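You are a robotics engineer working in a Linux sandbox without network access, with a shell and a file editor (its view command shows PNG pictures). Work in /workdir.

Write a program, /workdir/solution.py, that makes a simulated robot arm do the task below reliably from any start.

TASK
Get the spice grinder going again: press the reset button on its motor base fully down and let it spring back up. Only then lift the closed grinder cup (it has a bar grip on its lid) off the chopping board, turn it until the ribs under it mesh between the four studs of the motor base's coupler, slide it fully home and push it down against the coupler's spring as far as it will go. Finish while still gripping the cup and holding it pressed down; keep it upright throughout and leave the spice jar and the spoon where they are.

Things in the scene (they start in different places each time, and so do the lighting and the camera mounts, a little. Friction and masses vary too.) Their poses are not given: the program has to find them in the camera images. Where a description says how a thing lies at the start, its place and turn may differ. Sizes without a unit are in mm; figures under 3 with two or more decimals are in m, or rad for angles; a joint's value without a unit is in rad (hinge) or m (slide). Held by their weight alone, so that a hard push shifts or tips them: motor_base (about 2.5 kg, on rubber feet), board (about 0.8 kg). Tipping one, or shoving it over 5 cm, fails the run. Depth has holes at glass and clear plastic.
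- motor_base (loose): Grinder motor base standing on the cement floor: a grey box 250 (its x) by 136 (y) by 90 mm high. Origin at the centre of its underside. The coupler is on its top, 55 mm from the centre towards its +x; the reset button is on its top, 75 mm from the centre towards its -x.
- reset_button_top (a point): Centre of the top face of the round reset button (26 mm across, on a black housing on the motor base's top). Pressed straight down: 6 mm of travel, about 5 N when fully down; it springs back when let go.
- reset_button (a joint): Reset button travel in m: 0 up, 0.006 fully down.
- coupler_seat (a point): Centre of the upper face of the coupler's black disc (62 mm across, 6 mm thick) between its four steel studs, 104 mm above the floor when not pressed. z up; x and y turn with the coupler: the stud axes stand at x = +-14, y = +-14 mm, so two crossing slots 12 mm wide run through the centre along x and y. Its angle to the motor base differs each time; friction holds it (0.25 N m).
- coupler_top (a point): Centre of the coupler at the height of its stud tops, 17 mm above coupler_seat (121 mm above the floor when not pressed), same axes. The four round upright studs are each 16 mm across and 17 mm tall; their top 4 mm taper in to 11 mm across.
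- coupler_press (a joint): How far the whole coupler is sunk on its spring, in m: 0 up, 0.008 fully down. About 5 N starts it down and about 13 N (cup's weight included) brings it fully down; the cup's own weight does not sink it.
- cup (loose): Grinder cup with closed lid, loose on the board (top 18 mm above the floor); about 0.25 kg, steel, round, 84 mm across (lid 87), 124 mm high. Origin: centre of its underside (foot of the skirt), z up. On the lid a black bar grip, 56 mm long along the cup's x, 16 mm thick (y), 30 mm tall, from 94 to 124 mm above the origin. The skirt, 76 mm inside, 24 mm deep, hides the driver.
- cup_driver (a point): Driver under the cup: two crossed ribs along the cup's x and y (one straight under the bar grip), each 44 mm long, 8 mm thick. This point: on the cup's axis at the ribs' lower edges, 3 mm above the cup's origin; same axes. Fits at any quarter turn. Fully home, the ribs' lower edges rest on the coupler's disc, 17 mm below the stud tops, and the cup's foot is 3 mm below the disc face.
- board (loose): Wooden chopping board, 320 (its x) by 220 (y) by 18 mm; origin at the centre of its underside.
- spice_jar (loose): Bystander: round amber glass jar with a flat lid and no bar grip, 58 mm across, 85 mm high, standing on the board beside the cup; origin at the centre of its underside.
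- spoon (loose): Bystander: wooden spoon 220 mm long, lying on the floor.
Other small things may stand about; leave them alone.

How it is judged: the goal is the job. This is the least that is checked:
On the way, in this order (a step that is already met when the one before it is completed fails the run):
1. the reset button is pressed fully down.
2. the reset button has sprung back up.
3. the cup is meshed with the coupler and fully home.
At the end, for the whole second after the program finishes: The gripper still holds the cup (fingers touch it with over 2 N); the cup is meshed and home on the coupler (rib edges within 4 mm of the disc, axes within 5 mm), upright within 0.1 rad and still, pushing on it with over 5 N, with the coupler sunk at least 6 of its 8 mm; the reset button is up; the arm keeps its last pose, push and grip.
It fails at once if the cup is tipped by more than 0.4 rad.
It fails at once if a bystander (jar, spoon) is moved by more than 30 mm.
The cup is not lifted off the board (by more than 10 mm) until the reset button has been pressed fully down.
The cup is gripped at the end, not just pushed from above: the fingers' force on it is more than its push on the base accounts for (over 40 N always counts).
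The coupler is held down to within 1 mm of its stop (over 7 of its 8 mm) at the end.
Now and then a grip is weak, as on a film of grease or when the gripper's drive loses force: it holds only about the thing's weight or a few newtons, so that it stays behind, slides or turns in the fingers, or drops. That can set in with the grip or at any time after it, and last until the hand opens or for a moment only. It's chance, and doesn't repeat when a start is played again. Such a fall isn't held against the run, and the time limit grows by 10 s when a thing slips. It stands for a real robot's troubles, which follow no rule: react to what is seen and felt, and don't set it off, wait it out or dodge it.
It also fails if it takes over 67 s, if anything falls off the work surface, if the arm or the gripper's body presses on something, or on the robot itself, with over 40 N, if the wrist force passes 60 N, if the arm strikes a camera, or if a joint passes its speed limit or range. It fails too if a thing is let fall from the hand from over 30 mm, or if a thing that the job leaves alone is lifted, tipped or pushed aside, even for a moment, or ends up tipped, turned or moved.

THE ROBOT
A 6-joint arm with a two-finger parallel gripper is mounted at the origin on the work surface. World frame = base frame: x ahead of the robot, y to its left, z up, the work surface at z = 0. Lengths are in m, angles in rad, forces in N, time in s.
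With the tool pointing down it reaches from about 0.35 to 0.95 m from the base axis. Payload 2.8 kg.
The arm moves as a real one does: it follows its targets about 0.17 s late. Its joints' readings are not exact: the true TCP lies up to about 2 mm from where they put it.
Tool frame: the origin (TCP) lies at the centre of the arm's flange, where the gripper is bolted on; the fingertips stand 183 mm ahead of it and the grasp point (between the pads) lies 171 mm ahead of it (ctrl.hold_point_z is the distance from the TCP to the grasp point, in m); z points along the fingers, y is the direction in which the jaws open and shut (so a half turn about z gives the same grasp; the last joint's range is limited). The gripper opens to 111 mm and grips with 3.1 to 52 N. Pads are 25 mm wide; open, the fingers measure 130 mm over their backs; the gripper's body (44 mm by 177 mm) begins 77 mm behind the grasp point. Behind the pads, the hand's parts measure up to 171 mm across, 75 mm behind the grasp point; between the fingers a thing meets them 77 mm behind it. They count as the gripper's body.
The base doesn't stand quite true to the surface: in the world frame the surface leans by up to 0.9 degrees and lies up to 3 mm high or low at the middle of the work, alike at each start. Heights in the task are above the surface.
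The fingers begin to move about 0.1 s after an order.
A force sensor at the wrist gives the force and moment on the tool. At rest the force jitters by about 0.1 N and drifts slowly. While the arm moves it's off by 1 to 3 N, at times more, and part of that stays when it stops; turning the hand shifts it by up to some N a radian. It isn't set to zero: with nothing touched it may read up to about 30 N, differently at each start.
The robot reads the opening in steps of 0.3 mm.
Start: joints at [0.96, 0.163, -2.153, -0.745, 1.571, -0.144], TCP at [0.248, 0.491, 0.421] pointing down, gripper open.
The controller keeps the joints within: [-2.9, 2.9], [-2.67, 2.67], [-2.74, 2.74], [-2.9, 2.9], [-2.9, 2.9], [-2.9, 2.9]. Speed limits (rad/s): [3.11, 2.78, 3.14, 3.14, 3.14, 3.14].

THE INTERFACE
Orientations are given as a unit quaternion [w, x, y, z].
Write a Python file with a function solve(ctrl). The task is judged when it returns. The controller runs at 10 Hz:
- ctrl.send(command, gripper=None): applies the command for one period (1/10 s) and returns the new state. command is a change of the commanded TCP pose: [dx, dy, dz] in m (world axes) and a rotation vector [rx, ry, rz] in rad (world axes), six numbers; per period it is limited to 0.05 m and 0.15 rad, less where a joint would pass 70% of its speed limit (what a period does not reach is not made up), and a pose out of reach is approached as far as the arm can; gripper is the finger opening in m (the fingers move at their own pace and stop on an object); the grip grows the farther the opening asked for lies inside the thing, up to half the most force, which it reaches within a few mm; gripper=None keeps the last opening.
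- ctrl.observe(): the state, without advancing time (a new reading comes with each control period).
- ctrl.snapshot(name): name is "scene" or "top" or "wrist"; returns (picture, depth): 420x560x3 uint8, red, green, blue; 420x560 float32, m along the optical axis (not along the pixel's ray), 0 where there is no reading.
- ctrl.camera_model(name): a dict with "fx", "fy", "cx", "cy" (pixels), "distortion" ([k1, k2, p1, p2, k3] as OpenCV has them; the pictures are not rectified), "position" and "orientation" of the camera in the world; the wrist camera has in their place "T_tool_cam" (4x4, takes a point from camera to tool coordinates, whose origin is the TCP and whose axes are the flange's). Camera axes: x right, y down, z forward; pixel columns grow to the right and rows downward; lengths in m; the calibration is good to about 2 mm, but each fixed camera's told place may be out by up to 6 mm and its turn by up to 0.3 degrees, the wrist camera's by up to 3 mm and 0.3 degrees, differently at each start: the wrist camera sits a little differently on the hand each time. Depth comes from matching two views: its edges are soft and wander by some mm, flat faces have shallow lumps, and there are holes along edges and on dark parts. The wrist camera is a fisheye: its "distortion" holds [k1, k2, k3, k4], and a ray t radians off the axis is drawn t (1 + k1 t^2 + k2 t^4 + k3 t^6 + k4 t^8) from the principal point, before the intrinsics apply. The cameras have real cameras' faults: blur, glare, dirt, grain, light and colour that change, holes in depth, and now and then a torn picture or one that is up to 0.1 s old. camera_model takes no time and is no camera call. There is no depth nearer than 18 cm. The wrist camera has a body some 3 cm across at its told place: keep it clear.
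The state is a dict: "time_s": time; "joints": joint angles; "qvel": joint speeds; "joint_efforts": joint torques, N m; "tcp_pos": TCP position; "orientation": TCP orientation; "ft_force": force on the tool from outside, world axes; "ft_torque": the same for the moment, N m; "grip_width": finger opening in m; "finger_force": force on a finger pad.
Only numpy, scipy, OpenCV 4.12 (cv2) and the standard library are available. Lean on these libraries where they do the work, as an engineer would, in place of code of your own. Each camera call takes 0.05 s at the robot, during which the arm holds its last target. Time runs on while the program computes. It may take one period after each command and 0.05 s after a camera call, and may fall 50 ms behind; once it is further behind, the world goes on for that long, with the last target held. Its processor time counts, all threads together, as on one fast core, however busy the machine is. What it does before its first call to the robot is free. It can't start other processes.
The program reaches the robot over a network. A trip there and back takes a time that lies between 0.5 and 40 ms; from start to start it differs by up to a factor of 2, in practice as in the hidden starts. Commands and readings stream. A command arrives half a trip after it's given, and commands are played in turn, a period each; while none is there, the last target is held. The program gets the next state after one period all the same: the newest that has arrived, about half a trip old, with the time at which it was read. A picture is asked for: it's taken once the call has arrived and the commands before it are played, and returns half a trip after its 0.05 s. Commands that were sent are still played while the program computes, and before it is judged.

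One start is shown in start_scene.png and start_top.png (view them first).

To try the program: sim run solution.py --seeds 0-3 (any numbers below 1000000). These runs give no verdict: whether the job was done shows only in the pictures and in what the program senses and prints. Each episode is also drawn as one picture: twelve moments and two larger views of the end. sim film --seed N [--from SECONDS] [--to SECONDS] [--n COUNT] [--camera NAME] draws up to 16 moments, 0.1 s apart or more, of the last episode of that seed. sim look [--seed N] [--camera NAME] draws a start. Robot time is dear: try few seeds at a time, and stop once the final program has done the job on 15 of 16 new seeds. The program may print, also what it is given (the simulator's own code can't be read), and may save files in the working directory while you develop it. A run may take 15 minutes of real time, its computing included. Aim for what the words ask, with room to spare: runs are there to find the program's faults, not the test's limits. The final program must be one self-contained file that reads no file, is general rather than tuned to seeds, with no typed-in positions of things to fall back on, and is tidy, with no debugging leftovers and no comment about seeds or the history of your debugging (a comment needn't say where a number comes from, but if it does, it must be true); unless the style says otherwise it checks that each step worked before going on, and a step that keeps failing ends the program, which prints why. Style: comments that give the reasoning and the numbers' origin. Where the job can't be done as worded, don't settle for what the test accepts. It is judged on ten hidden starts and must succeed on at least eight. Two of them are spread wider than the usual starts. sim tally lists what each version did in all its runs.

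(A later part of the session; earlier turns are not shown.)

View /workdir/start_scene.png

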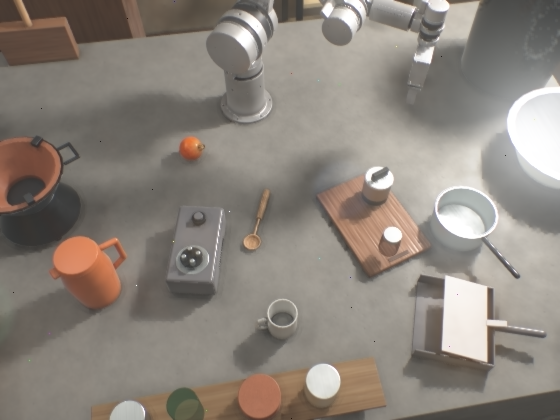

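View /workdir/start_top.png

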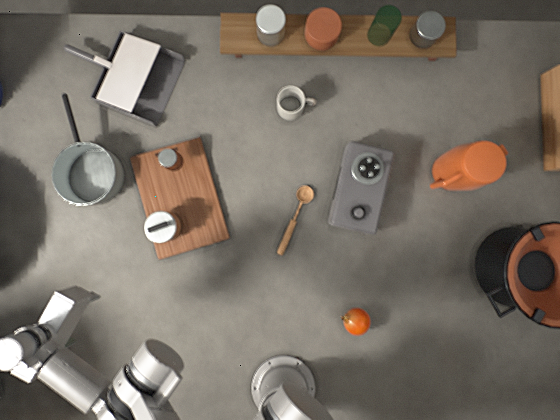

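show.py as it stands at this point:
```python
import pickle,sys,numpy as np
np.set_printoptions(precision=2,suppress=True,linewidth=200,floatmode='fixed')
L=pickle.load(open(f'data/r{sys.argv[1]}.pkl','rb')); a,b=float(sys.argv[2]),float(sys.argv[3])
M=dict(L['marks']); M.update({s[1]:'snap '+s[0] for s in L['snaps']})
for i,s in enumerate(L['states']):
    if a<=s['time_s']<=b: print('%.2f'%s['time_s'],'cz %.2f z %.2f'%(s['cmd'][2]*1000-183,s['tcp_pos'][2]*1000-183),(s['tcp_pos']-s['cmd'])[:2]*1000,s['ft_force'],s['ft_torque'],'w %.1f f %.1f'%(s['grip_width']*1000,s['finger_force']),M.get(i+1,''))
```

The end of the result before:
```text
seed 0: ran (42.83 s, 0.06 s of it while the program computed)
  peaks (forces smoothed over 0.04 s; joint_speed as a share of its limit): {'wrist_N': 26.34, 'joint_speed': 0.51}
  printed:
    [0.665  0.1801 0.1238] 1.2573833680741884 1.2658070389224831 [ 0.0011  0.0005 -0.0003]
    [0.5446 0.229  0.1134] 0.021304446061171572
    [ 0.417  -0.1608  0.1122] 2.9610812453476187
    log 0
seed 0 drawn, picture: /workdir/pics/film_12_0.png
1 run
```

```bash
cd /workdir; python3 show.py 0 10 43 | cut -c1-130 | awk 'NR>25' | head -300; cat > snaps.py <<'E'
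import pickle,sys,cv2,numpy as np
L=pickle.load(open(f'data/r{sys.argv[1]}.pkl','rb'))
S=[s for s in L['snaps'] if s[0]=='wrist']; S=[S[int(i)] for i in sys.argv[2:]]
cv2.imwrite('a.png',np.vstack([np.hstack([s[2][0][...,::-1] for s in S]),np.hstack([cv2.applyColorMap(np.clip((s[2][1]-.16)/.12*255,0,255).astype('u1'),cv2.COLORMAP_TURBO) for s in S])]))
E
python3 snaps.py 0 0 -4 -2 -1
```

View /workdir/a.png

View /workdir/pics/film_12_0.png

```text
12.58 cz 112.45 z 113.64 [-0.08  0.08] [  4.96   1.35 -11.62] [ 0.05 -0.06  0.01] w 0.5 f 0.0 
12.68 cz 112.05 z 113.30 [-0.03  0.10] [  4.78   1.12 -11.70] [ 0.03 -0.05  0.01] w 0.5 f 0.0 
12.78 cz 111.65 z 112.96 [0.03 0.12] [  4.78   1.41 -11.53] [ 0.05 -0.06  0.01] w 0.5 f 0.0 
12.88 cz 111.25 z 112.63 [0.08 0.13] [  4.79   1.28 -11.50] [ 0.04 -0.06  0.01] w 0.5 f 0.0 
12.98 cz 110.85 z 112.28 [0.14 0.14] [  4.87   0.93 -11.43] [ 0.04 -0.06  0.02] w 0.5 f 0.0 
13.08 cz 110.45 z 111.93 [0.19 0.15] [  5.10   1.14 -11.34] [ 0.05 -0.05  0.01] w 0.5 f 0.0 
13.18 cz 110.05 z 111.60 [0.24 0.18] [  4.20   1.11 -10.43] [0.04 0.06 0.02] w 0.5 f 0.5 
13.28 cz 109.65 z 111.31 [0.29 0.19] [  3.36   0.53 -10.24] [-0.02  0.22  0.02] w 0.5 f 0.7 
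13.38 cz 109.25 z 110.92 [0.13 0.14] [ 5.71  1.35 -9.92] [ 0.12 -0.29  0.01] w 0.5 f 0.9 
13.48 cz 108.85 z 110.51 [0.15 0.15] [ 5.49  1.71 -9.60] [ 0.14 -0.32 -0.00] w 0.5 f 1.0 
13.58 cz 108.45 z 110.08 [0.16 0.15] [ 6.06  1.60 -9.35] [ 0.14 -0.37  0.01] w 0.5 f 1.1 
13.68 cz 108.05 z 109.65 [0.17 0.15] [ 6.42  1.56 -9.17] [ 0.17 -0.42  0.00] w 0.5 f 1.2 
13.78 cz 107.65 z 109.25 [0.17 0.15] [ 6.71  1.68 -8.87] [ 0.18 -0.45  0.00] w 0.5 f 1.3 
13.88 cz 107.25 z 108.84 [0.18 0.15] [ 6.66  1.83 -8.69] [ 0.20 -0.49  0.00] w 0.5 f 1.5 
13.98 cz 106.85 z 108.44 [0.18 0.16] [ 6.64  1.98 -8.05] [ 0.22 -0.52  0.01] w 0.5 f 1.6 
14.08 cz 106.45 z 108.03 [0.17 0.15] [ 6.95  2.15 -7.94] [ 0.23 -0.55  0.01] w 0.5 f 1.7 
14.18 cz 106.05 z 107.63 [0.18 0.15] [ 7.16  2.10 -7.78] [ 0.25 -0.61  0.01] w 0.5 f 1.8 
14.28 cz 105.65 z 107.22 [0.17 0.16] [ 7.31  2.10 -7.66] [ 0.25 -0.63  0.01] w 0.5 f 1.9 
14.38 cz 105.25 z 106.83 [0.18 0.15] [ 7.56  1.90 -7.46] [ 0.26 -0.68 -0.00] w 0.5 f 2.0 
14.48 cz 104.85 z 106.43 [0.18 0.15] [ 7.76  2.07 -7.16] [ 0.26 -0.71  0.00] w 0.5 f 2.2 
14.58 cz 104.45 z 106.02 [0.17 0.15] [ 7.73  2.98 -7.26] [ 0.46 -0.68 -0.00] w 0.5 f 2.3 
14.68 cz 104.05 z 105.62 [0.17 0.16] [ 7.82  3.14 -6.99] [ 0.48 -0.72 -0.00] w 0.5 f 2.4 
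14.78 cz 103.65 z 105.39 [0.19 0.17] [ 3.59  2.44 -0.67] [0.36 0.15 0.02] w 0.5 f 5.5 
14.88 cz 103.25 z 105.29 [0.15 0.17] [-0.15  1.52  3.95] [0.21 0.93 0.01] w 0.5 f 7.9 
14.98 cz 103.25 z 105.19 [0.12 0.17] [-4.02  0.95  8.96] [ 0.06  1.72 -0.01] w 0.5 f 10.4 
15.08 cz 103.25 z 105.13 [0.09 0.17] [-6.40  0.51 12.21] [-0.06  2.22  0.01] w 0.5 f 11.9 
15.18 cz 103.25 z 105.12 [0.07 0.16] [-6.60  0.41 12.30] [-0.07  2.26 -0.00] w 0.5 f 12.0 
15.28 cz 103.25 z 105.12 [0.07 0.16] [-6.45  0.38 12.19] [-0.05  2.24 -0.01] w 0.5 f 11.9 pushed
15.38 cz 103.40 z 105.13 [0.06 0.16] [-6.55  0.32 12.11] [-0.06  2.24 -0.00] w 0.5 f 11.9 
15.48 cz 103.83 z 105.13 [0.07 0.15] [-6.58  0.38 12.18] [-0.06  2.24 -0.00] w 0.5 f 11.9 
15.58 cz 104.53 z 105.13 [0.07 0.16] [-6.47  0.33 12.14] [-0.05  2.24 -0.00] w 0.5 f 11.9 
15.68 cz 105.48 z 105.13 [0.07 0.16] [-6.37  0.35 12.15] [-0.06  2.24  0.00] w 0.5 f 11.9 
15.78 cz 106.63 z 105.13 [0.06 0.16] [-6.40  0.34 12.15] [-0.05  2.25  0.00] w 0.5 f 11.9 
15.88 cz 107.94 z 105.13 [0.07 0.16] [-6.43  0.30 12.12] [-0.07  2.24 -0.01] w 0.5 f 11.9 
15.98 cz 109.37 z 105.17 [0.06 0.15] [-5.64  0.64  9.91] [-0.02  2.07  0.00] w 0.5 f 10.7 
16.08 cz 110.85 z 105.52 [-0.06  0.08] [ 9.01  2.93 -6.03] [ 0.46 -0.88  0.00] w 0.5 f 2.7 
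16.18 cz 112.33 z 105.94 [-0.30  0.00] [ 7.98  1.99 -7.13] [ 0.29 -0.74 -0.00] w 0.5 f 2.3 
16.28 cz 113.76 z 106.94 [-0.62 -0.07] [ 7.43  1.90 -7.93] [ 0.27 -0.64  0.01] w 0.5 f 2.0 
16.38 cz 115.07 z 109.23 [-0.97 -0.17] [ 6.23  1.46 -9.24] [ 0.19 -0.46  0.01] w 0.5 f 1.3 
16.48 cz 116.22 z 111.69 [-1.27 -0.25] [  5.65   1.43 -11.10] [ 0.09 -0.15  0.02] w 0.5 f 0.2 
16.58 cz 117.17 z 113.25 [-1.54 -0.32] [  4.57   1.17 -11.92] [ 0.04 -0.05  0.02] w 0.5 f 0.0 
16.68 cz 117.87 z 114.58 [-1.57 -0.33] [  4.05   1.26 -11.90] [ 0.05 -0.04  0.02] w 0.5 f 0.0 
16.78 cz 118.30 z 116.49 [-0.81 -0.13] [  4.60   1.14 -11.89] [ 0.04 -0.05  0.02] w 0.5 f 0.0 
16.88 cz 118.45 z 117.77 [-0.41 -0.01] [  5.10   0.87 -11.49] [ 0.03 -0.06  0.01] w 0.5 f 0.0 
16.98 cz 121.55 z 118.45 [-0.21  0.04] [  4.82   0.88 -11.69] [ 0.03 -0.05  0.01] w 0.5 f 0.0 
17.08 cz 130.39 z 119.30 [-0.14  0.06] [  4.75   0.96 -11.32] [ 0.05 -0.05  0.02] w 0.5 f 0.0 
17.18 cz 143.62 z 122.98 [-0.09  0.07] [  4.25   1.50 -12.47] [ 0.04 -0.05  0.01] w 0.5 f 0.0 
17.28 cz 159.22 z 132.19 [0.07 0.11] [  4.37   1.36 -12.16] [ 0.05 -0.05  0.02] w 0.5 f 0.0 
17.38 cz 174.83 z 146.02 [0.23 0.16] [  4.62   0.60 -12.79] [ 0.04 -0.04  0.01] w 0.5 f 0.0 
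17.48 cz 188.06 z 161.70 [0.27 0.17] [  5.42   1.61 -12.72] [ 0.04 -0.04  0.01] w 0.5 f 0.0 
17.58 cz 196.90 z 177.16 [0.21 0.15] [  4.81   1.53 -12.20] [ 0.04 -0.03  0.01] w 0.5 f 0.0 
17.68 cz 200.00 z 190.15 [0.06 0.12] [  3.83   1.80 -11.35] [ 0.05 -0.04  0.03] w 0.5 f 0.0 
17.78 cz 200.00 z 198.49 [-0.19  3.33] [  4.46   1.17 -10.98] [ 0.05 -0.04  0.02] w 0.5 f 0.0 
17.88 cz 200.00 z 200.76 [-0.35 11.94] [  4.65   1.77 -12.06] [ 0.06 -0.01  0.01] w 4.6 f 0.0 
17.98 cz 200.00 z 201.56 [ 1.31 23.16] [  3.59   2.32 -11.73] [ 0.08 -0.03  0.01] w 15.7 f 0.0 
18.08 cz 200.00 z 202.20 [ 3.62 34.36] [  5.21   2.37 -11.54] [ 0.10 -0.06  0.01] w 27.9 f 0.0 
18.18 cz 200.00 z 200.86 [ 5.32 44.29] [  3.93   0.63 -12.57] [ 0.08 -0.05 -0.00] w 40.2 f 0.0 
18.28 cz 200.00 z 200.38 [ 8.29 52.69] [  5.80   1.57 -11.64] [ 0.07 -0.07  0.01] w 44.4 f 0.0 
18.38 cz 200.00 z 200.55 [12.50 59.10] [  6.59   1.94 -10.04] [ 0.07 -0.09  0.01] w 44.9 f 0.0 
18.48 cz 200.00 z 200.61 [17.45 63.25] [  5.31   0.89 -12.91] [ 0.05 -0.09  0.01] w 44.9 f 0.0 
18.58 cz 200.00 z 200.68 [22.78 65.01] [  4.80   3.01 -11.31] [ 0.05 -0.09 -0.01] w 44.9 f 0.0 
18.68 cz 200.00 z 200.78 [27.99 64.41] [  5.13   2.44 -12.19] [ 0.05 -0.11  0.01] w 44.9 f 0.0 
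18.78 cz 200.00 z 200.88 [32.57 61.67] [  5.95   2.38 -10.14] [ 0.03 -0.13 -0.01] w 44.9 f 0.0 
18.88 cz 200.00 z 200.98 [36.05 57.11] [  6.51   3.86 -11.45] [ 0.02 -0.14 -0.01] w 44.9 f 0.0 
18.98 cz 200.00 z 201.10 [38.10 51.19] [  6.48   2.13 -12.42] [ 0.01 -0.13 -0.02] w 44.9 f 0.0 
19.08 cz 200.00 z 201.21 [38.49 44.39] [  5.11   2.66 -13.31] [ 0.02 -0.13 -0.02] w 44.9 f 0.0 
19.18 cz 200.00 z 201.32 [37.17 37.18] [  4.81   2.60 -10.71] [ 0.00 -0.13 -0.01] w 44.9 f 0.0 
19.28 cz 200.00 z 201.45 [34.22 29.96] [  4.83   3.33 -12.47] [ 0.02 -0.14 -0.02] w 44.9 f 0.0 
19.38 cz 200.00 z 201.61 [29.83 23.02] [  5.88   2.90 -12.61] [ 0.01 -0.13 -0.02] w 44.9 f 0.0 
19.48 cz 200.00 z 202.04 [24.28 16.48] [  5.25   3.20 -11.85] [ 0.02 -0.14 -0.02] w 44.9 f 0.0 
19.58 cz 200.00 z 202.60 [17.85 10.39] [  6.56   4.00 -12.18] [ 0.03 -0.14 -0.03] w 44.9 f 0.0 
19.68 cz 200.00 z 203.13 [10.80  4.67] [  5.68   4.38 -12.34] [ 0.03 -0.15 -0.03] w 44.9 f 0.0 
19.78 cz 200.00 z 203.51 [5.32 0.54] [  6.08   3.84 -11.68] [ 0.01 -0.15 -0.05] w 44.9 f 0.0 
19.88 cz 200.00 z 202.66 [ 2.47 -0.69] [  5.60   4.02 -12.00] [ 0.05 -0.15 -0.02] w 44.9 f 0.0 
19.98 cz 200.00 z 201.29 [ 1.23 -0.47] [  6.23   4.06 -11.57] [ 0.05 -0.17 -0.03] w 44.9 f 0.0 
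20.08 cz 200.00 z 200.50 [ 0.74 -0.14] [  6.24   4.62 -12.02] [ 0.06 -0.18 -0.03] w 44.9 f 0.0 
20.18 cz 200.00 z 200.09 [0.50 0.06] [  6.26   4.35 -11.59] [ 0.05 -0.16 -0.03] w 44.9 f 0.0 
20.28 cz 200.00 z 199.84 [0.33 0.13] [  6.13   4.14 -11.66] [ 0.04 -0.17 -0.04] w 44.9 f 0.0 
20.38 cz 200.00 z 200.01 [0.16 0.18] [  6.30   4.08 -11.73] [ 0.03 -0.17 -0.04] w 44.9 f 0.0 snap wrist
20.57 cz 197.88 z 200.53 [-2.66 -0.10] [  6.36   4.32 -11.92] [ 0.05 -0.18 -0.03] w 44.9 f 0.0 
20.67 cz 191.95 z 201.80 [-9.98 -1.22] [  6.31   4.46 -11.96] [ 0.07 -0.16 -0.04] w 44.9 f 0.0 
20.77 cz 183.37 z 200.35 [-18.92  -3.43] [  5.09   4.09 -11.28] [ 0.03 -0.12 -0.03] w 44.9 f 0.0 
20.87 cz 173.85 z 192.01 [-24.98  -4.20] [  5.98   4.18 -11.81] [ 0.05 -0.11 -0.03] w 44.9 f 0.0 
20.97 cz 165.28 z 182.74 [-25.72  -5.03] [  6.49   3.33 -12.22] [ 0.05 -0.15 -0.04] w 44.9 f 0.0 
21.07 cz 159.34 z 173.04 [-22.01  -4.98] [  6.86   3.59 -11.38] [ 0.04 -0.19 -0.04] w 44.9 f 0.0 
21.17 cz 157.23 z 164.13 [-14.81  -3.71] [  7.12   4.14 -11.49] [ 0.05 -0.20 -0.04] w 44.9 f 0.0 
21.27 cz 153.41 z 157.96 [-8.02 -2.19] [  6.77   4.39 -11.99] [ 0.05 -0.19 -0.04] w 44.9 f 0.0 
21.37 cz 143.41 z 156.01 [-3.86 -1.25] [  6.12   4.25 -11.20] [ 0.04 -0.17 -0.03] w 44.9 f 0.0 
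21.47 cz 131.04 z 153.95 [-1.24 -1.07] [  5.99   3.82 -11.30] [ 0.06 -0.15 -0.03] w 44.9 f 0.0 
21.57 cz 121.04 z 147.83 [ 1.41 -2.19] [  6.60   4.63 -11.27] [ 0.03 -0.18 -0.02] w 44.9 f 0.0 
21.67 cz 117.23 z 135.98 [ 1.76 -2.34] [  6.24   4.80 -12.18] [ 0.04 -0.16 -0.03] w 44.9 f 0.0 
21.77 cz 117.23 z 125.48 [ 1.64 -2.28] [  6.38   4.92 -11.45] [ 0.06 -0.16 -0.03] w 44.9 f 0.0 
21.87 cz 117.23 z 120.22 [ 1.17 -1.99] [  6.26   4.12 -11.40] [ 0.04 -0.16 -0.02] w 44.9 f 0.0 
21.97 cz 117.23 z 119.58 [ 0.75 -1.18] [  5.86   4.47 -11.40] [ 0.07 -0.15 -0.02] w 44.9 f 0.0 
22.07 cz 117.23 z 119.66 [ 0.58 -0.49] [  6.27   4.21 -11.27] [ 0.06 -0.16 -0.03] w 44.9 f 0.0 
22.17 cz 117.23 z 119.55 [ 0.41 -0.15] [  6.09   4.26 -11.71] [ 0.05 -0.16 -0.03] w 44.9 f 0.0 
22.27 cz 117.23 z 119.39 [0.30 0.00] [  6.07   4.34 -11.48] [ 0.06 -0.16 -0.03] w 44.9 f 0.0 
22.37 cz 117.23 z 118.70 [0.22 0.07] [  6.19   4.78 -11.60] [ 0.04 -0.16 -0.03] w 44.9 f 0.0 
22.47 cz 117.23 z 118.12 [0.16 0.10] [  6.15   4.41 -11.70] [ 0.05 -0.17 -0.03] w 44.9 f 0.0 
22.57 cz 117.23 z 117.93 [0.14 0.12] [  6.34   4.21 -11.58] [ 0.04 -0.17 -0.04] w 44.9 f 0.0 push
22.67 cz 116.93 z 117.91 [0.12 0.13] [  6.23   4.14 -11.64] [ 0.04 -0.17 -0.03] w 44.9 f 0.0 
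22.77 cz 116.63 z 117.88 [0.09 0.15] [  6.30   4.22 -11.58] [ 0.05 -0.17 -0.03] w 44.9 f 0.0 
22.87 cz 116.33 z 117.74 [0.11 0.13] [  6.54   4.64 -11.51] [ 0.05 -0.17 -0.03] w 44.9 f 0.0 
22.97 cz 116.03 z 117.17 [0.10 0.13] [  6.00   4.05 -11.69] [ 0.04 -0.16 -0.04] w 44.9 f 0.0 
23.07 cz 115.73 z 116.78 [0.09 0.14] [  6.04   3.88 -11.33] [ 0.04 -0.18 -0.02] w 44.9 f 0.0 
23.17 cz 115.43 z 116.53 [0.09 0.14] [  6.16   4.06 -11.64] [ 0.04 -0.17 -0.04] w 44.9 f 0.0 
23.27 cz 115.13 z 116.29 [0.09 0.14] [  5.98   4.13 -11.57] [ 0.04 -0.15 -0.03] w 44.9 f 0.0 
23.37 cz 114.83 z 116.01 [0.09 0.14] [  6.21   4.30 -11.47] [ 0.04 -0.16 -0.04] w 44.9 f 0.0 
23.47 cz 114.53 z 115.70 [0.09 0.14] [  6.10   4.08 -11.57] [ 0.04 -0.17 -0.03] w 44.9 f 0.0 
23.57 cz 114.23 z 115.40 [0.09 0.14] [  6.40   4.15 -11.61] [ 0.05 -0.17 -0.04] w 44.9 f 0.0 
23.67 cz 113.93 z 115.11 [0.09 0.14] [  5.85   4.01 -11.70] [ 0.04 -0.16 -0.04] w 44.9 f 0.0 
23.77 cz 113.63 z 114.81 [0.09 0.14] [  6.07   4.12 -11.50] [ 0.05 -0.15 -0.03] w 44.9 f 0.0 
23.87 cz 113.33 z 114.50 [0.09 0.14] [  6.10   4.07 -11.69] [ 0.03 -0.16 -0.03] w 44.9 f 0.0 
23.97 cz 113.03 z 114.21 [0.09 0.14] [  6.15   4.15 -11.87] [ 0.05 -0.16 -0.03] w 44.9 f 0.0 
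24.07 cz 112.73 z 113.90 [0.09 0.15] [  6.14   4.22 -12.07] [ 0.05 -0.17 -0.03] w 44.9 f 0.0 
24.17 cz 112.43 z 113.61 [0.09 0.14] [  6.28   4.16 -11.78] [ 0.05 -0.17 -0.02] w 44.9 f 0.0 
24.27 cz 112.13 z 113.30 [0.09 0.15] [  6.50   4.09 -11.66] [ 0.04 -0.18 -0.04] w 44.9 f 0.0 
24.37 cz 111.83 z 113.00 [0.09 0.14] [  6.36   4.01 -11.54] [ 0.04 -0.16 -0.04] w 44.9 f 0.0 
24.47 cz 111.53 z 112.71 [0.09 0.14] [  6.10   3.89 -11.50] [ 0.04 -0.16 -0.03] w 44.9 f 0.0 
24.57 cz 111.23 z 112.41 [0.09 0.14] [  6.26   4.34 -11.43] [ 0.04 -0.17 -0.04] w 44.9 f 0.0 
24.67 cz 110.93 z 112.10 [0.09 0.14] [  5.94   4.42 -11.47] [ 0.05 -0.14 -0.03] w 44.9 f 0.0 
24.77 cz 110.63 z 111.80 [0.09 0.14] [  5.75   4.30 -11.60] [ 0.06 -0.15 -0.03] w 44.9 f 0.0 
24.87 cz 110.33 z 111.50 [0.09 0.14] [  5.91   4.35 -11.62] [ 0.06 -0.14 -0.04] w 44.9 f 0.0 
24.97 cz 110.03 z 111.20 [0.09 0.14] [  5.91   4.35 -11.55] [ 0.04 -0.15 -0.03] w 44.9 f 0.0 
25.07 cz 109.73 z 110.91 [0.09 0.14] [  6.22   4.22 -11.67] [ 0.03 -0.16 -0.03] w 44.9 f 0.0 
25.17 cz 109.43 z 110.61 [0.09 0.14] [  6.15   4.22 -11.75] [ 0.04 -0.15 -0.04] w 44.9 f 0.0 
25.27 cz 109.13 z 110.31 [0.09 0.15] [  6.12   3.97 -11.79] [ 0.05 -0.15 -0.04] w 44.9 f 0.0 
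25.37 cz 108.83 z 110.00 [0.09 0.15] [  6.10   4.24 -11.62] [ 0.04 -0.16 -0.04] w 44.9 f 0.0 
25.47 cz 108.53 z 109.72 [0.09 0.14] [  5.80   4.57 -10.07] [ 0.15 -0.08 -0.02] w 44.9 f 0.8 
25.57 cz 108.23 z 109.68 [0.15 0.11] [ 4.37  5.41 -5.78] [0.47 0.18 0.01] w 44.9 f 3.0 
25.67 cz 108.23 z 109.67 [0.23 0.07] [ 3.53  5.95 -2.52] [0.65 0.30 0.02] w 44.9 f 4.5 
25.77 cz 108.23 z 109.66 [0.29 0.03] [ 3.12  6.28 -0.27] [0.76 0.41 0.03] w 44.9 f 5.5 
25.87 cz 108.23 z 109.65 [0.30 0.03] [ 3.03  6.24 -0.41] [0.74 0.41 0.03] w 44.9 f 5.4 
25.97 cz 108.23 z 109.65 [0.30 0.02] [ 2.97  6.25 -0.56] [0.75 0.41 0.04] w 44.9 f 5.3 pushed
26.07 cz 108.73 z 109.66 [0.31 0.02] [ 3.05  6.22 -0.59] [0.74 0.40 0.04] w 44.9 f 5.3 
26.17 cz 109.23 z 109.65 [0.30 0.03] [ 2.99  6.27 -0.61] [0.74 0.42 0.03] w 44.9 f 5.3 
26.27 cz 109.23 z 109.66 [0.30 0.03] [ 3.02  6.20 -0.66] [0.75 0.41 0.03] w 44.9 f 5.3 
26.37 cz 109.23 z 109.65 [0.34 0.07] [ 6.57  6.54 -4.34] [ 0.72 -0.30 -0.04] w 40.8 f 3.5 
26.47 cz 109.23 z 109.69 [ 0.34 -0.01] [ 6.04  0.61 -5.95] [-0.45 -0.18 -0.07] w 29.7 f 2.3 
26.57 cz 109.23 z 109.68 [0.33 0.01] [ 5.37  1.25 -4.68] [-0.40 -0.06 -0.03] w 17.5 f 3.8 
26.67 cz 109.23 z 109.65 [0.33 0.04] [ 6.04  3.71 -6.37] [ 0.24 -0.21 -0.04] w 16.0 f 26.2 
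26.77 cz 109.23 z 109.65 [0.33 0.05] [ 6.04  3.62 -6.42] [ 0.22 -0.23 -0.05] w 16.0 f 26.2 
26.87 cz 109.23 z 109.65 [0.33 0.04] [ 5.93  3.62 -6.38] [ 0.22 -0.23 -0.03] w 16.0 f 26.2 
26.97 cz 109.23 z 109.65 [0.33 0.04] [ 5.96  3.69 -6.34] [ 0.23 -0.21 -0.05] w 16.0 f 26.2 snap wrist
27.15 cz 109.62 z 109.65 [0.33 0.04] [ 6.02  3.64 -6.33] [ 0.22 -0.22 -0.03] w 16.0 f 26.2 
27.25 cz 110.73 z 109.65 [0.33 0.04] [ 6.07  3.60 -6.44] [ 0.23 -0.22 -0.03] w 16.0 f 26.2 
27.35 cz 112.34 z 109.65 [0.33 0.04] [ 6.04  3.58 -6.42] [ 0.23 -0.22 -0.03] w 16.0 f 26.2 
27.45 cz 114.12 z 109.68 [0.15 0.15] [ 7.42  3.62 -8.94] [ 0.05 -0.56 -0.09] w 16.0 f 26.4 
27.55 cz 115.72 z 110.09 [-0.41  0.49] [  6.17   4.62 -14.57] [ 0.06 -0.14 -0.03] w 16.0 f 26.0 
27.65 cz 116.83 z 112.52 [-0.82  0.74] [  5.94   4.13 -13.92] [ 0.05 -0.16 -0.03] w 16.0 f 26.0 
27.75 cz 117.23 z 114.90 [-1.16  0.95] [  6.02   4.07 -13.69] [ 0.04 -0.16 -0.04] w 16.0 f 26.0 
27.85 cz 117.23 z 116.15 [-1.39  1.09] [  5.74   4.23 -13.83] [ 0.04 -0.14 -0.03] w 16.0 f 26.0 
27.95 cz 117.23 z 116.69 [-1.17  0.95] [  5.86   3.97 -13.93] [ 0.05 -0.15 -0.04] w 16.0 f 26.0 
28.05 cz 117.23 z 117.15 [-0.53  0.56] [  6.15   4.24 -13.75] [ 0.05 -0.16 -0.03] w 16.0 f 26.0 
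28.15 cz 117.23 z 117.30 [-0.26  0.40] [  6.30   4.33 -14.25] [ 0.06 -0.17 -0.02] w 16.0 f 26.0 
28.25 cz 117.23 z 117.40 [-0.12  0.31] [  6.04   4.23 -14.23] [ 0.06 -0.17 -0.03] w 16.0 f 26.0 
28.35 cz 117.23 z 117.47 [-0.03  0.26] [  6.13   4.27 -14.06] [ 0.05 -0.17 -0.04] w 16.0 f 26.0 
28.45 cz 117.23 z 117.50 [0.01 0.20] [  6.00   4.21 -14.13] [ 0.04 -0.16 -0.04] w 16.0 f 26.0 
28.55 cz 117.23 z 117.53 [0.04 0.17] [  6.33   4.25 -14.20] [ 0.04 -0.16 -0.04] w 16.0 f 26.0 snap wrist
28.73 cz 120.93 z 117.91 [0.06 0.16] [  6.15   4.53 -14.37] [ 0.06 -0.16 -0.04] w 16.0 f 26.0 
28.83 cz 131.59 z 118.46 [-0.10  0.25] [  5.86   4.01 -14.73] [ 0.05 -0.16 -0.03] w 16.0 f 26.0 
28.93 cz 147.92 z 122.58 [0.10 0.12] [  6.63   4.31 -14.58] [ 0.04 -0.18 -0.06] w 16.0 f 26.0 
29.03 cz 167.95 z 132.93 [0.29 0.01] [  5.91   4.76 -14.71] [ 0.04 -0.16 -0.03] w 16.0 f 26.0 
29.13 cz 189.27 z 149.35 [ 0.56 -0.15] [  7.69   4.27 -14.53] [ 0.03 -0.18 -0.04] w 16.0 f 26.0 
29.23 cz 209.31 z 169.75 [ 0.73 -0.25] [  6.32   2.37 -15.23] [ 0.03 -0.16 -0.04] w 16.0 f 26.0 
29.33 cz 225.64 z 191.36 [ 0.67 -0.21] [  6.87   4.61 -12.64] [ 0.05 -0.18 -0.03] w 16.0 f 26.0 
29.43 cz 236.30 z 211.36 [ 0.39 -0.04] [  6.27   4.02 -12.34] [ 0.06 -0.17 -0.03] w 16.0 f 26.0 
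29.53 cz 240.00 z 227.36 [0.00 0.19] [  5.82   5.81 -14.68] [ 0.06 -0.13 -0.02] w 16.0 f 26.0 
29.63 cz 240.00 z 237.50 [-2.56 -0.82] [  5.82   4.50 -14.41] [ 0.05 -0.14 -0.03] w 16.0 f 26.0 
29.73 cz 240.00 z 241.28 [-8.52 -4.24] [  5.74   4.36 -13.65] [ 0.04 -0.12 -0.02] w 16.0 f 26.0 
29.83 cz 240.00 z 243.03 [-16.26  -8.57] [  5.98   4.42 -13.96] [ 0.04 -0.10 -0.03] w 16.0 f 26.0 
29.93 cz 240.00 z 243.83 [-23.52 -13.81] [  5.87   4.43 -13.77] [ 0.02 -0.11 -0.03] w 16.0 f 26.0 
30.03 cz 240.00 z 242.36 [-29.73 -19.76] [  5.78   3.14 -14.25] [ 0.02 -0.12 -0.03] w 16.0 f 26.0 
30.13 cz 240.00 z 241.16 [-35.14 -26.25] [  4.89   3.85 -13.09] [ 0.02 -0.11 -0.03] w 16.0 f 26.0 
30.23 cz 240.00 z 241.23 [-39.33 -33.12] [  6.22   3.48 -14.82] [-0.00 -0.12 -0.03] w 16.0 f 26.0 
30.33 cz 240.00 z 241.72 [-41.83 -40.07] [  6.00   3.50 -13.90] [-0.01 -0.15 -0.03] w 16.0 f 26.0 
30.43 cz 240.00 z 241.53 [-42.67 -46.61] [  6.25   1.82 -14.86] [-0.00 -0.16 -0.04] w 16.0 f 26.0 
30.53 cz 240.00 z 241.40 [-41.72 -52.31] [  6.11   2.80 -13.24] [ 0.00 -0.14 -0.03] w 16.0 f 26.0 
30.63 cz 240.00 z 241.24 [-39.19 -56.62] [  4.82   2.93 -15.03] [ 0.01 -0.16 -0.03] w 16.0 f 26.0 
30.73 cz 240.00 z 241.07 [-35.40 -59.07] [  4.77   4.66 -13.26] [ 0.02 -0.18 -0.02] w 16.0 f 26.0 
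30.83 cz 240.00 z 240.87 [-30.72 -59.34] [  7.65   4.44 -14.32] [ 0.04 -0.20 -0.03] w 16.0 f 26.0 
30.93 cz 240.00 z 240.65 [-25.58 -57.13] [  6.02   3.42 -13.08] [ 0.05 -0.17 -0.02] w 16.0 f 26.0 
31.03 cz 240.00 z 240.41 [-20.41 -52.43] [  6.17   3.85 -14.90] [ 0.06 -0.19 -0.02] w 16.0 f 26.0 
31.13 cz 240.00 z 240.16 [-15.52 -45.36] [  6.82   3.24 -13.56] [ 0.09 -0.20 -0.04] w 16.0 f 26.0 
31.23 cz 240.00 z 239.90 [-11.12 -36.22] [  7.09   5.37 -14.16] [ 0.11 -0.17 -0.03] w 16.0 f 26.0 
31.33 cz 240.00 z 239.66 [ -7.25 -25.39] [  6.11   4.22 -13.05] [ 0.10 -0.17 -0.03] w 16.0 f 26.0 
31.43 cz 240.00 z 239.50 [ -3.84 -13.53] [  6.13   3.61 -13.12] [ 0.13 -0.18 -0.03] w 16.0 f 26.0 
31.53 cz 240.00 z 239.71 [-1.48 -4.69] [  6.63   4.65 -13.28] [ 0.13 -0.17 -0.03] w 16.0 f 26.0 
31.63 cz 240.00 z 240.26 [-0.50 -1.26] [  6.11   4.40 -13.65] [ 0.07 -0.15 -0.03] w 16.0 f 26.0 
31.73 cz 240.00 z 240.93 [-0.17 -0.63] [  6.34   4.01 -13.63] [ 0.04 -0.15 -0.02] w 16.0 f 26.0 
31.83 cz 240.00 z 241.20 [-0.03 -0.56] [  6.30   3.92 -13.90] [ 0.04 -0.14 -0.04] w 16.0 f 26.0 
31.93 cz 240.00 z 241.31 [ 0.00 -0.43] [  6.28   3.70 -13.99] [ 0.04 -0.15 -0.02] w 16.0 f 26.0 snap wrist
32.12 cz 237.05 z 241.11 [ 0.03 -0.12] [  6.22   3.81 -13.70] [ 0.02 -0.16 -0.03] w 16.0 f 26.0 
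32.22 cz 229.92 z 239.67 [0.27 0.03] [  6.13   3.85 -13.72] [ 0.04 -0.14 -0.03] w 16.0 f 26.0 
32.32 cz 222.80 z 237.15 [1.13 0.23] [  6.08   3.36 -14.57] [ 0.05 -0.10 -0.02] w 16.0 f 26.0 
32.42 cz 219.85 z 232.42 [1.73 0.33] [  6.24   3.72 -12.97] [ 0.05 -0.19 -0.03] w 16.0 f 26.0 
32.52 cz 219.85 z 224.36 [1.04 0.22] [  6.06   3.73 -14.35] [ 0.04 -0.13 -0.03] w 16.0 f 26.0 
32.62 cz 219.85 z 220.45 [0.70 0.18] [  6.05   3.43 -14.05] [ 0.03 -0.13 -0.03] w 16.0 f 26.0 
32.72 cz 219.85 z 220.25 [0.55 0.15] [  6.29   3.77 -13.46] [ 0.04 -0.16 -0.02] w 16.0 f 26.0 
32.82 cz 219.85 z 220.19 [0.44 0.13] [  6.11   3.72 -13.42] [ 0.05 -0.15 -0.03] w 16.0 f 26.0 
32.92 cz 219.85 z 220.04 [0.32 0.12] [  5.92   3.76 -13.55] [ 0.05 -0.13 -0.02] w 16.0 f 26.0 
33.02 cz 219.85 z 219.96 [0.27 0.11] [  5.85   3.80 -13.49] [ 0.05 -0.15 -0.02] w 16.0 f 26.0 
33.12 cz 219.85 z 219.92 [0.23 0.11] [  6.01   3.92 -13.40] [ 0.05 -0.15 -0.02] w 16.0 f 26.0 push
33.22 cz 219.35 z 219.88 [0.21 0.10] [  6.07   3.89 -13.37] [ 0.04 -0.14 -0.03] w 16.0 f 26.0 
33.32 cz 218.85 z 219.89 [0.18 0.10] [  6.11   3.80 -13.40] [ 0.05 -0.14 -0.03] w 16.0 f 26.0 
33.42 cz 218.35 z 219.89 [0.10 0.09] [  6.08   3.83 -13.47] [ 0.04 -0.14 -0.02] w 16.0 f 26.0 
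33.52 cz 217.85 z 219.89 [0.02 0.07] [  6.00   3.92 -13.60] [ 0.05 -0.15 -0.02] w 16.0 f 26.0 
33.62 cz 217.35 z 219.92 [-0.06  0.06] [  6.17   3.96 -13.74] [ 0.06 -0.14 -0.02] w 16.0 f 26.0 
33.72 cz 216.85 z 219.92 [-0.14  0.05] [  6.19   3.95 -13.74] [ 0.04 -0.16 -0.02] w 16.0 f 26.0 
33.82 cz 216.35 z 219.31 [-0.08  0.05] [  6.74   3.76 -13.32] [ 0.04 -0.16 -0.03] w 16.0 f 26.0 
33.92 cz 215.85 z 217.91 [0.00 0.07] [  6.22   3.56 -13.29] [ 0.04 -0.14 -0.02] w 16.0 f 26.0 
34.02 cz 215.35 z 216.93 [0.07 0.08] [  6.00   3.70 -13.57] [ 0.04 -0.16 -0.03] w 16.0 f 26.0 
34.12 cz 214.85 z 216.39 [0.09 0.08] [  6.24   3.81 -13.76] [ 0.04 -0.16 -0.03] w 16.0 f 26.0 
34.22 cz 214.35 z 215.97 [0.09 0.08] [  6.04   3.76 -13.99] [ 0.04 -0.15 -0.03] w 16.0 f 26.0 
34.32 cz 213.85 z 215.48 [0.09 0.08] [  6.34   3.74 -14.17] [ 0.04 -0.15 -0.03] w 16.0 f 26.0 
34.42 cz 213.35 z 214.95 [0.09 0.08] [  6.25   3.51 -13.82] [ 0.03 -0.15 -0.03] w 16.0 f 26.0 
34.52 cz 212.85 z 214.42 [0.09 0.08] [  6.44   3.86 -13.50] [ 0.04 -0.14 -0.03] w 16.0 f 26.0 
34.62 cz 212.35 z 213.91 [0.09 0.08] [  6.15   3.84 -13.65] [ 0.05 -0.16 -0.03] w 16.0 f 26.0 
34.72 cz 211.85 z 213.41 [0.10 0.08] [  6.32   3.95 -13.38] [ 0.05 -0.15 -0.04] w 16.0 f 26.0 
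34.82 cz 211.35 z 212.91 [0.10 0.08] [  6.29   3.92 -13.49] [ 0.05 -0.16 -0.03] w 16.0 f 26.0 
34.92 cz 210.85 z 212.41 [0.09 0.12] [  6.25   3.97 -13.90] [ 0.05 -0.15 -0.02] w 16.0 f 26.0 
35.02 cz 210.35 z 211.91 [0.09 0.12] [  6.35   3.91 -14.28] [ 0.05 -0.15 -0.03] w 16.0 f 26.0 
35.12 cz 209.85 z 211.41 [0.09 0.12] [  6.53   3.73 -14.03] [ 0.05 -0.15 -0.03] w 16.0 f 26.0 
35.22 cz 209.35 z 210.90 [0.09 0.13] [  6.10   3.82 -13.97] [ 0.04 -0.15 -0.02] w 16.0 f 26.0 
35.32 cz 208.85 z 210.41 [0.09 0.12] [  6.03   3.78 -13.81] [ 0.04 -0.14 -0.05] w 16.0 f 26.0 
35.42 cz 208.35 z 209.90 [0.09 0.12] [  6.13   3.52 -14.02] [ 0.05 -0.14 -0.03] w 16.0 f 26.0 
35.52 cz 207.85 z 209.40 [0.09 0.12] [  6.21   3.55 -13.87] [ 0.02 -0.14 -0.03] w 16.0 f 26.0 
35.62 cz 207.35 z 208.91 [0.09 0.12] [  6.10   3.64 -13.86] [ 0.03 -0.14 -0.03] w 16.0 f 26.0 
35.72 cz 206.85 z 208.41 [0.09 0.12] [  6.05   3.87 -13.86] [ 0.03 -0.14 -0.04] w 16.0 f 26.0 
35.82 cz 206.35 z 207.92 [0.09 0.12] [  5.87   3.74 -13.91] [ 0.03 -0.12 -0.03] w 16.0 f 26.0 
35.92 cz 205.85 z 207.40 [0.09 0.12] [  5.92   3.65 -13.55] [ 0.04 -0.15 -0.02] w 16.0 f 26.0 
36.02 cz 205.35 z 206.91 [0.09 0.12] [  6.06   3.61 -13.37] [ 0.04 -0.14 -0.03] w 16.0 f 26.0 
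36.12 cz 204.85 z 206.40 [0.09 0.11] [  6.19   3.70 -13.48] [ 0.05 -0.15 -0.02] w 16.0 f 26.0 
36.22 cz 204.35 z 205.91 [0.09 0.12] [  6.34   3.73 -13.68] [ 0.05 -0.16 -0.03] w 16.0 f 26.0 
36.32 cz 203.85 z 205.41 [0.09 0.12] [  6.36   3.84 -13.87] [ 0.06 -0.15 -0.02] w 16.0 f 26.0 
36.42 cz 203.35 z 204.91 [0.09 0.12] [  5.92   4.02 -13.98] [ 0.05 -0.14 -0.04] w 16.0 f 26.0 
36.52 cz 202.85 z 204.40 [0.09 0.12] [  6.41   3.85 -14.05] [ 0.05 -0.15 -0.02] w 16.0 f 26.0 
36.62 cz 202.35 z 203.91 [0.09 0.12] [  6.01   4.12 -13.74] [ 0.05 -0.14 -0.03] w 16.0 f 26.0 
36.72 cz 201.85 z 203.41 [0.09 0.12] [  5.94   3.88 -13.86] [ 0.05 -0.13 -0.02] w 16.0 f 26.0 
36.82 cz 201.35 z 202.91 [0.09 0.12] [  6.25   3.70 -13.73] [ 0.04 -0.15 -0.03] w 16.0 f 26.0 
36.92 cz 200.85 z 202.41 [0.09 0.12] [  6.56   4.02 -13.78] [ 0.04 -0.15 -0.03] w 16.0 f 26.0 
37.02 cz 200.35 z 201.90 [0.09 0.12] [  6.52   3.91 -13.90] [ 0.05 -0.16 -0.02] w 16.0 f 26.0 
37.12 cz 199.85 z 201.41 [0.09 0.13] [  6.31   3.79 -13.82] [ 0.04 -0.15 -0.03] w 16.0 f 26.0 
37.22 cz 199.35 z 200.91 [0.09 0.11] [  6.37   3.41 -13.59] [ 0.04 -0.15 -0.03] w 16.0 f 26.0 
37.32 cz 198.85 z 200.41 [0.09 0.12] [  6.21   3.43 -13.74] [ 0.03 -0.15 -0.03] w 16.0 f 26.0 
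37.42 cz 198.35 z 199.91 [0.09 0.12] [  6.48   3.62 -13.71] [ 0.04 -0.16 -0.04] w 16.0 f 26.0 
37.52 cz 197.85 z 199.41 [0.09 0.12] [  6.37   3.43 -13.82] [ 0.04 -0.16 -0.03] w 16.0 f 26.0 
37.62 cz 197.35 z 198.90 [0.09 0.12] [  6.36   3.46 -14.03] [ 0.03 -0.16 -0.03] w 16.0 f 26.0 
37.72 cz 196.85 z 198.41 [0.09 0.12] [  6.11   3.49 -13.70] [ 0.04 -0.14 -0.03] w 16.0 f 26.0 
37.82 cz 196.35 z 197.91 [0.09 0.12] [  6.11   3.79 -13.71] [ 0.04 -0.14 -0.04] w 16.0 f 26.0 
37.92 cz 195.85 z 197.41 [0.09 0.12] [  6.08   3.69 -13.57] [ 0.04 -0.15 -0.02] w 16.0 f 26.0 
38.02 cz 195.35 z 196.90 [0.09 0.12] [  6.05   3.96 -13.82] [ 0.05 -0.14 -0.04] w 16.0 f 26.0 
38.12 cz 194.85 z 196.41 [0.09 0.12] [  6.07   3.65 -13.91] [ 0.04 -0.15 -0.04] w 16.0 f 26.0 
38.22 cz 194.35 z 195.91 [0.09 0.12] [  6.38   3.37 -13.72] [ 0.02 -0.15 -0.03] w 16.0 f 26.0 
38.32 cz 193.85 z 195.40 [0.09 0.12] [  6.63   3.88 -13.79] [ 0.04 -0.16 -0.03] w 16.0 f 26.0 
38.42 cz 193.35 z 195.07 [0.13 0.13] [  5.82   3.42 -11.31] [ 0.03  0.01 -0.02] w 16.0 f 26.1 
38.52 cz 192.85 z 195.00 [0.23 0.14] [ 5.12  3.47 -8.92] [ 0.02  0.21 -0.03] w 16.0 f 26.2 
38.62 cz 192.35 z 194.74 [0.24 0.14] [ 4.77  3.98 -8.41] [ 0.17  0.25 -0.02] w 16.0 f 26.2 
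38.72 cz 191.85 z 194.17 [0.23 0.14] [ 5.36  4.38 -7.83] [ 0.23  0.15 -0.03] w 16.0 f 26.2 
38.82 cz 191.35 z 193.57 [0.24 0.14] [ 5.56  4.48 -7.29] [ 0.25  0.06 -0.01] w 16.0 f 26.2 
38.92 cz 190.85 z 192.99 [0.25 0.14] [ 6.00  4.40 -6.60] [ 0.26 -0.01 -0.03] w 16.0 f 26.2 
39.02 cz 190.35 z 192.47 [0.25 0.14] [ 5.91  4.59 -6.07] [ 0.27 -0.01 -0.03] w 16.0 f 26.3 
39.12 cz 189.85 z 192.03 [0.26 0.14] [ 5.35  4.86 -5.67] [ 0.28  0.07 -0.02] w 16.0 f 26.3 
39.22 cz 189.35 z 191.59 [0.26 0.14] [ 4.88  4.74 -5.27] [ 0.24  0.15 -0.03] w 16.0 f 26.3 
39.32 cz 188.85 z 191.15 [0.27 0.14] [ 4.91  4.33 -4.84] [ 0.23  0.22 -0.03] w 16.0 f 26.4 
39.42 cz 188.35 z 190.70 [0.27 0.14] [ 4.72  4.29 -4.25] [ 0.22  0.28 -0.02] w 16.0 f 26.4 
39.52 cz 187.85 z 190.26 [0.28 0.14] [ 4.26  4.40 -3.95] [ 0.22  0.36 -0.02] w 16.0 f 26.5 
39.62 cz 187.35 z 189.81 [0.28 0.15] [ 4.55  4.52 -3.08] [ 0.20  0.43 -0.01] w 16.0 f 26.5 
39.72 cz 186.85 z 189.36 [0.29 0.15] [ 4.19  4.20 -2.87] [ 0.19  0.50 -0.03] w 16.0 f 26.6 
39.82 cz 186.35 z 188.92 [0.30 0.15] [ 3.60  4.10 -2.33] [ 0.16  0.57 -0.03] w 16.0 f 26.6 
39.92 cz 185.85 z 188.48 [0.30 0.15] [ 3.70  4.28 -1.98] [ 0.16  0.65 -0.02] w 16.0 f 26.7 
40.02 cz 185.35 z 188.04 [0.31 0.15] [ 3.41  4.15 -1.79] [ 0.14  0.72 -0.03] w 16.0 f 26.7 
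40.12 cz 184.85 z 187.59 [0.32 0.16] [ 2.87  3.96 -1.47] [ 0.15  0.80 -0.02] w 16.0 f 26.8 
40.22 cz 184.35 z 187.15 [0.32 0.16] [ 2.78  4.01 -0.85] [ 0.11  0.86 -0.01] w 16.0 f 26.8 
40.32 cz 183.85 z 186.86 [0.37 0.17] [1.75 3.83 1.80] [ 0.08  1.15 -0.02] w 16.0 f 27.2 
40.42 cz 183.35 z 186.83 [0.34 0.62] [1.84 2.73 3.94] [-0.26  1.12 -0.03] w 16.0 f 27.4 
40.52 cz 182.85 z 186.79 [0.40 0.78] [1.09 2.30 6.19] [-0.37  1.36 -0.03] w 16.0 f 27.6 
40.62 cz 182.85 z 186.74 [0.49 0.79] [0.16 2.26 8.51] [-0.46  1.63 -0.04] w 16.0 f 29.4 
40.72 cz 182.85 z 186.71 [0.55 0.80] [-0.59  1.80 10.11] [-0.57  1.81 -0.05] w 16.0 f 30.5 
40.82 cz 182.85 z 186.71 [0.55 0.80] [-0.67  1.90 10.24] [-0.58  1.85 -0.06] w 16.0 f 30.6 
40.92 cz 182.85 z 186.71 [0.54 0.79] [-0.64  1.87 10.07] [-0.59  1.80 -0.05] w 16.0 f 30.8 snap wrist
41.10 cz 182.85 z 186.71 [0.54 0.79] [-0.71  1.83 10.05] [-0.59  1.81 -0.05] w 16.0 f 30.8 
41.20 cz 182.85 z 186.70 [0.54 0.79] [-0.65  1.90 10.00] [-0.58  1.81 -0.05] w 16.0 f 30.8 
41.30 cz 182.85 z 186.71 [0.54 0.80] [-0.66  1.88  9.99] [-0.58  1.82 -0.06] w 16.0 f 30.8 
41.40 cz 182.85 z 186.72 [0.54 0.79] [-0.66  1.77 10.06] [-0.57  1.82 -0.05] w 16.0 f 30.8 
41.50 cz 182.85 z 186.70 [0.54 0.80] [-0.71  1.85 10.00] [-0.58  1.80 -0.06] w 16.0 f 30.8
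```

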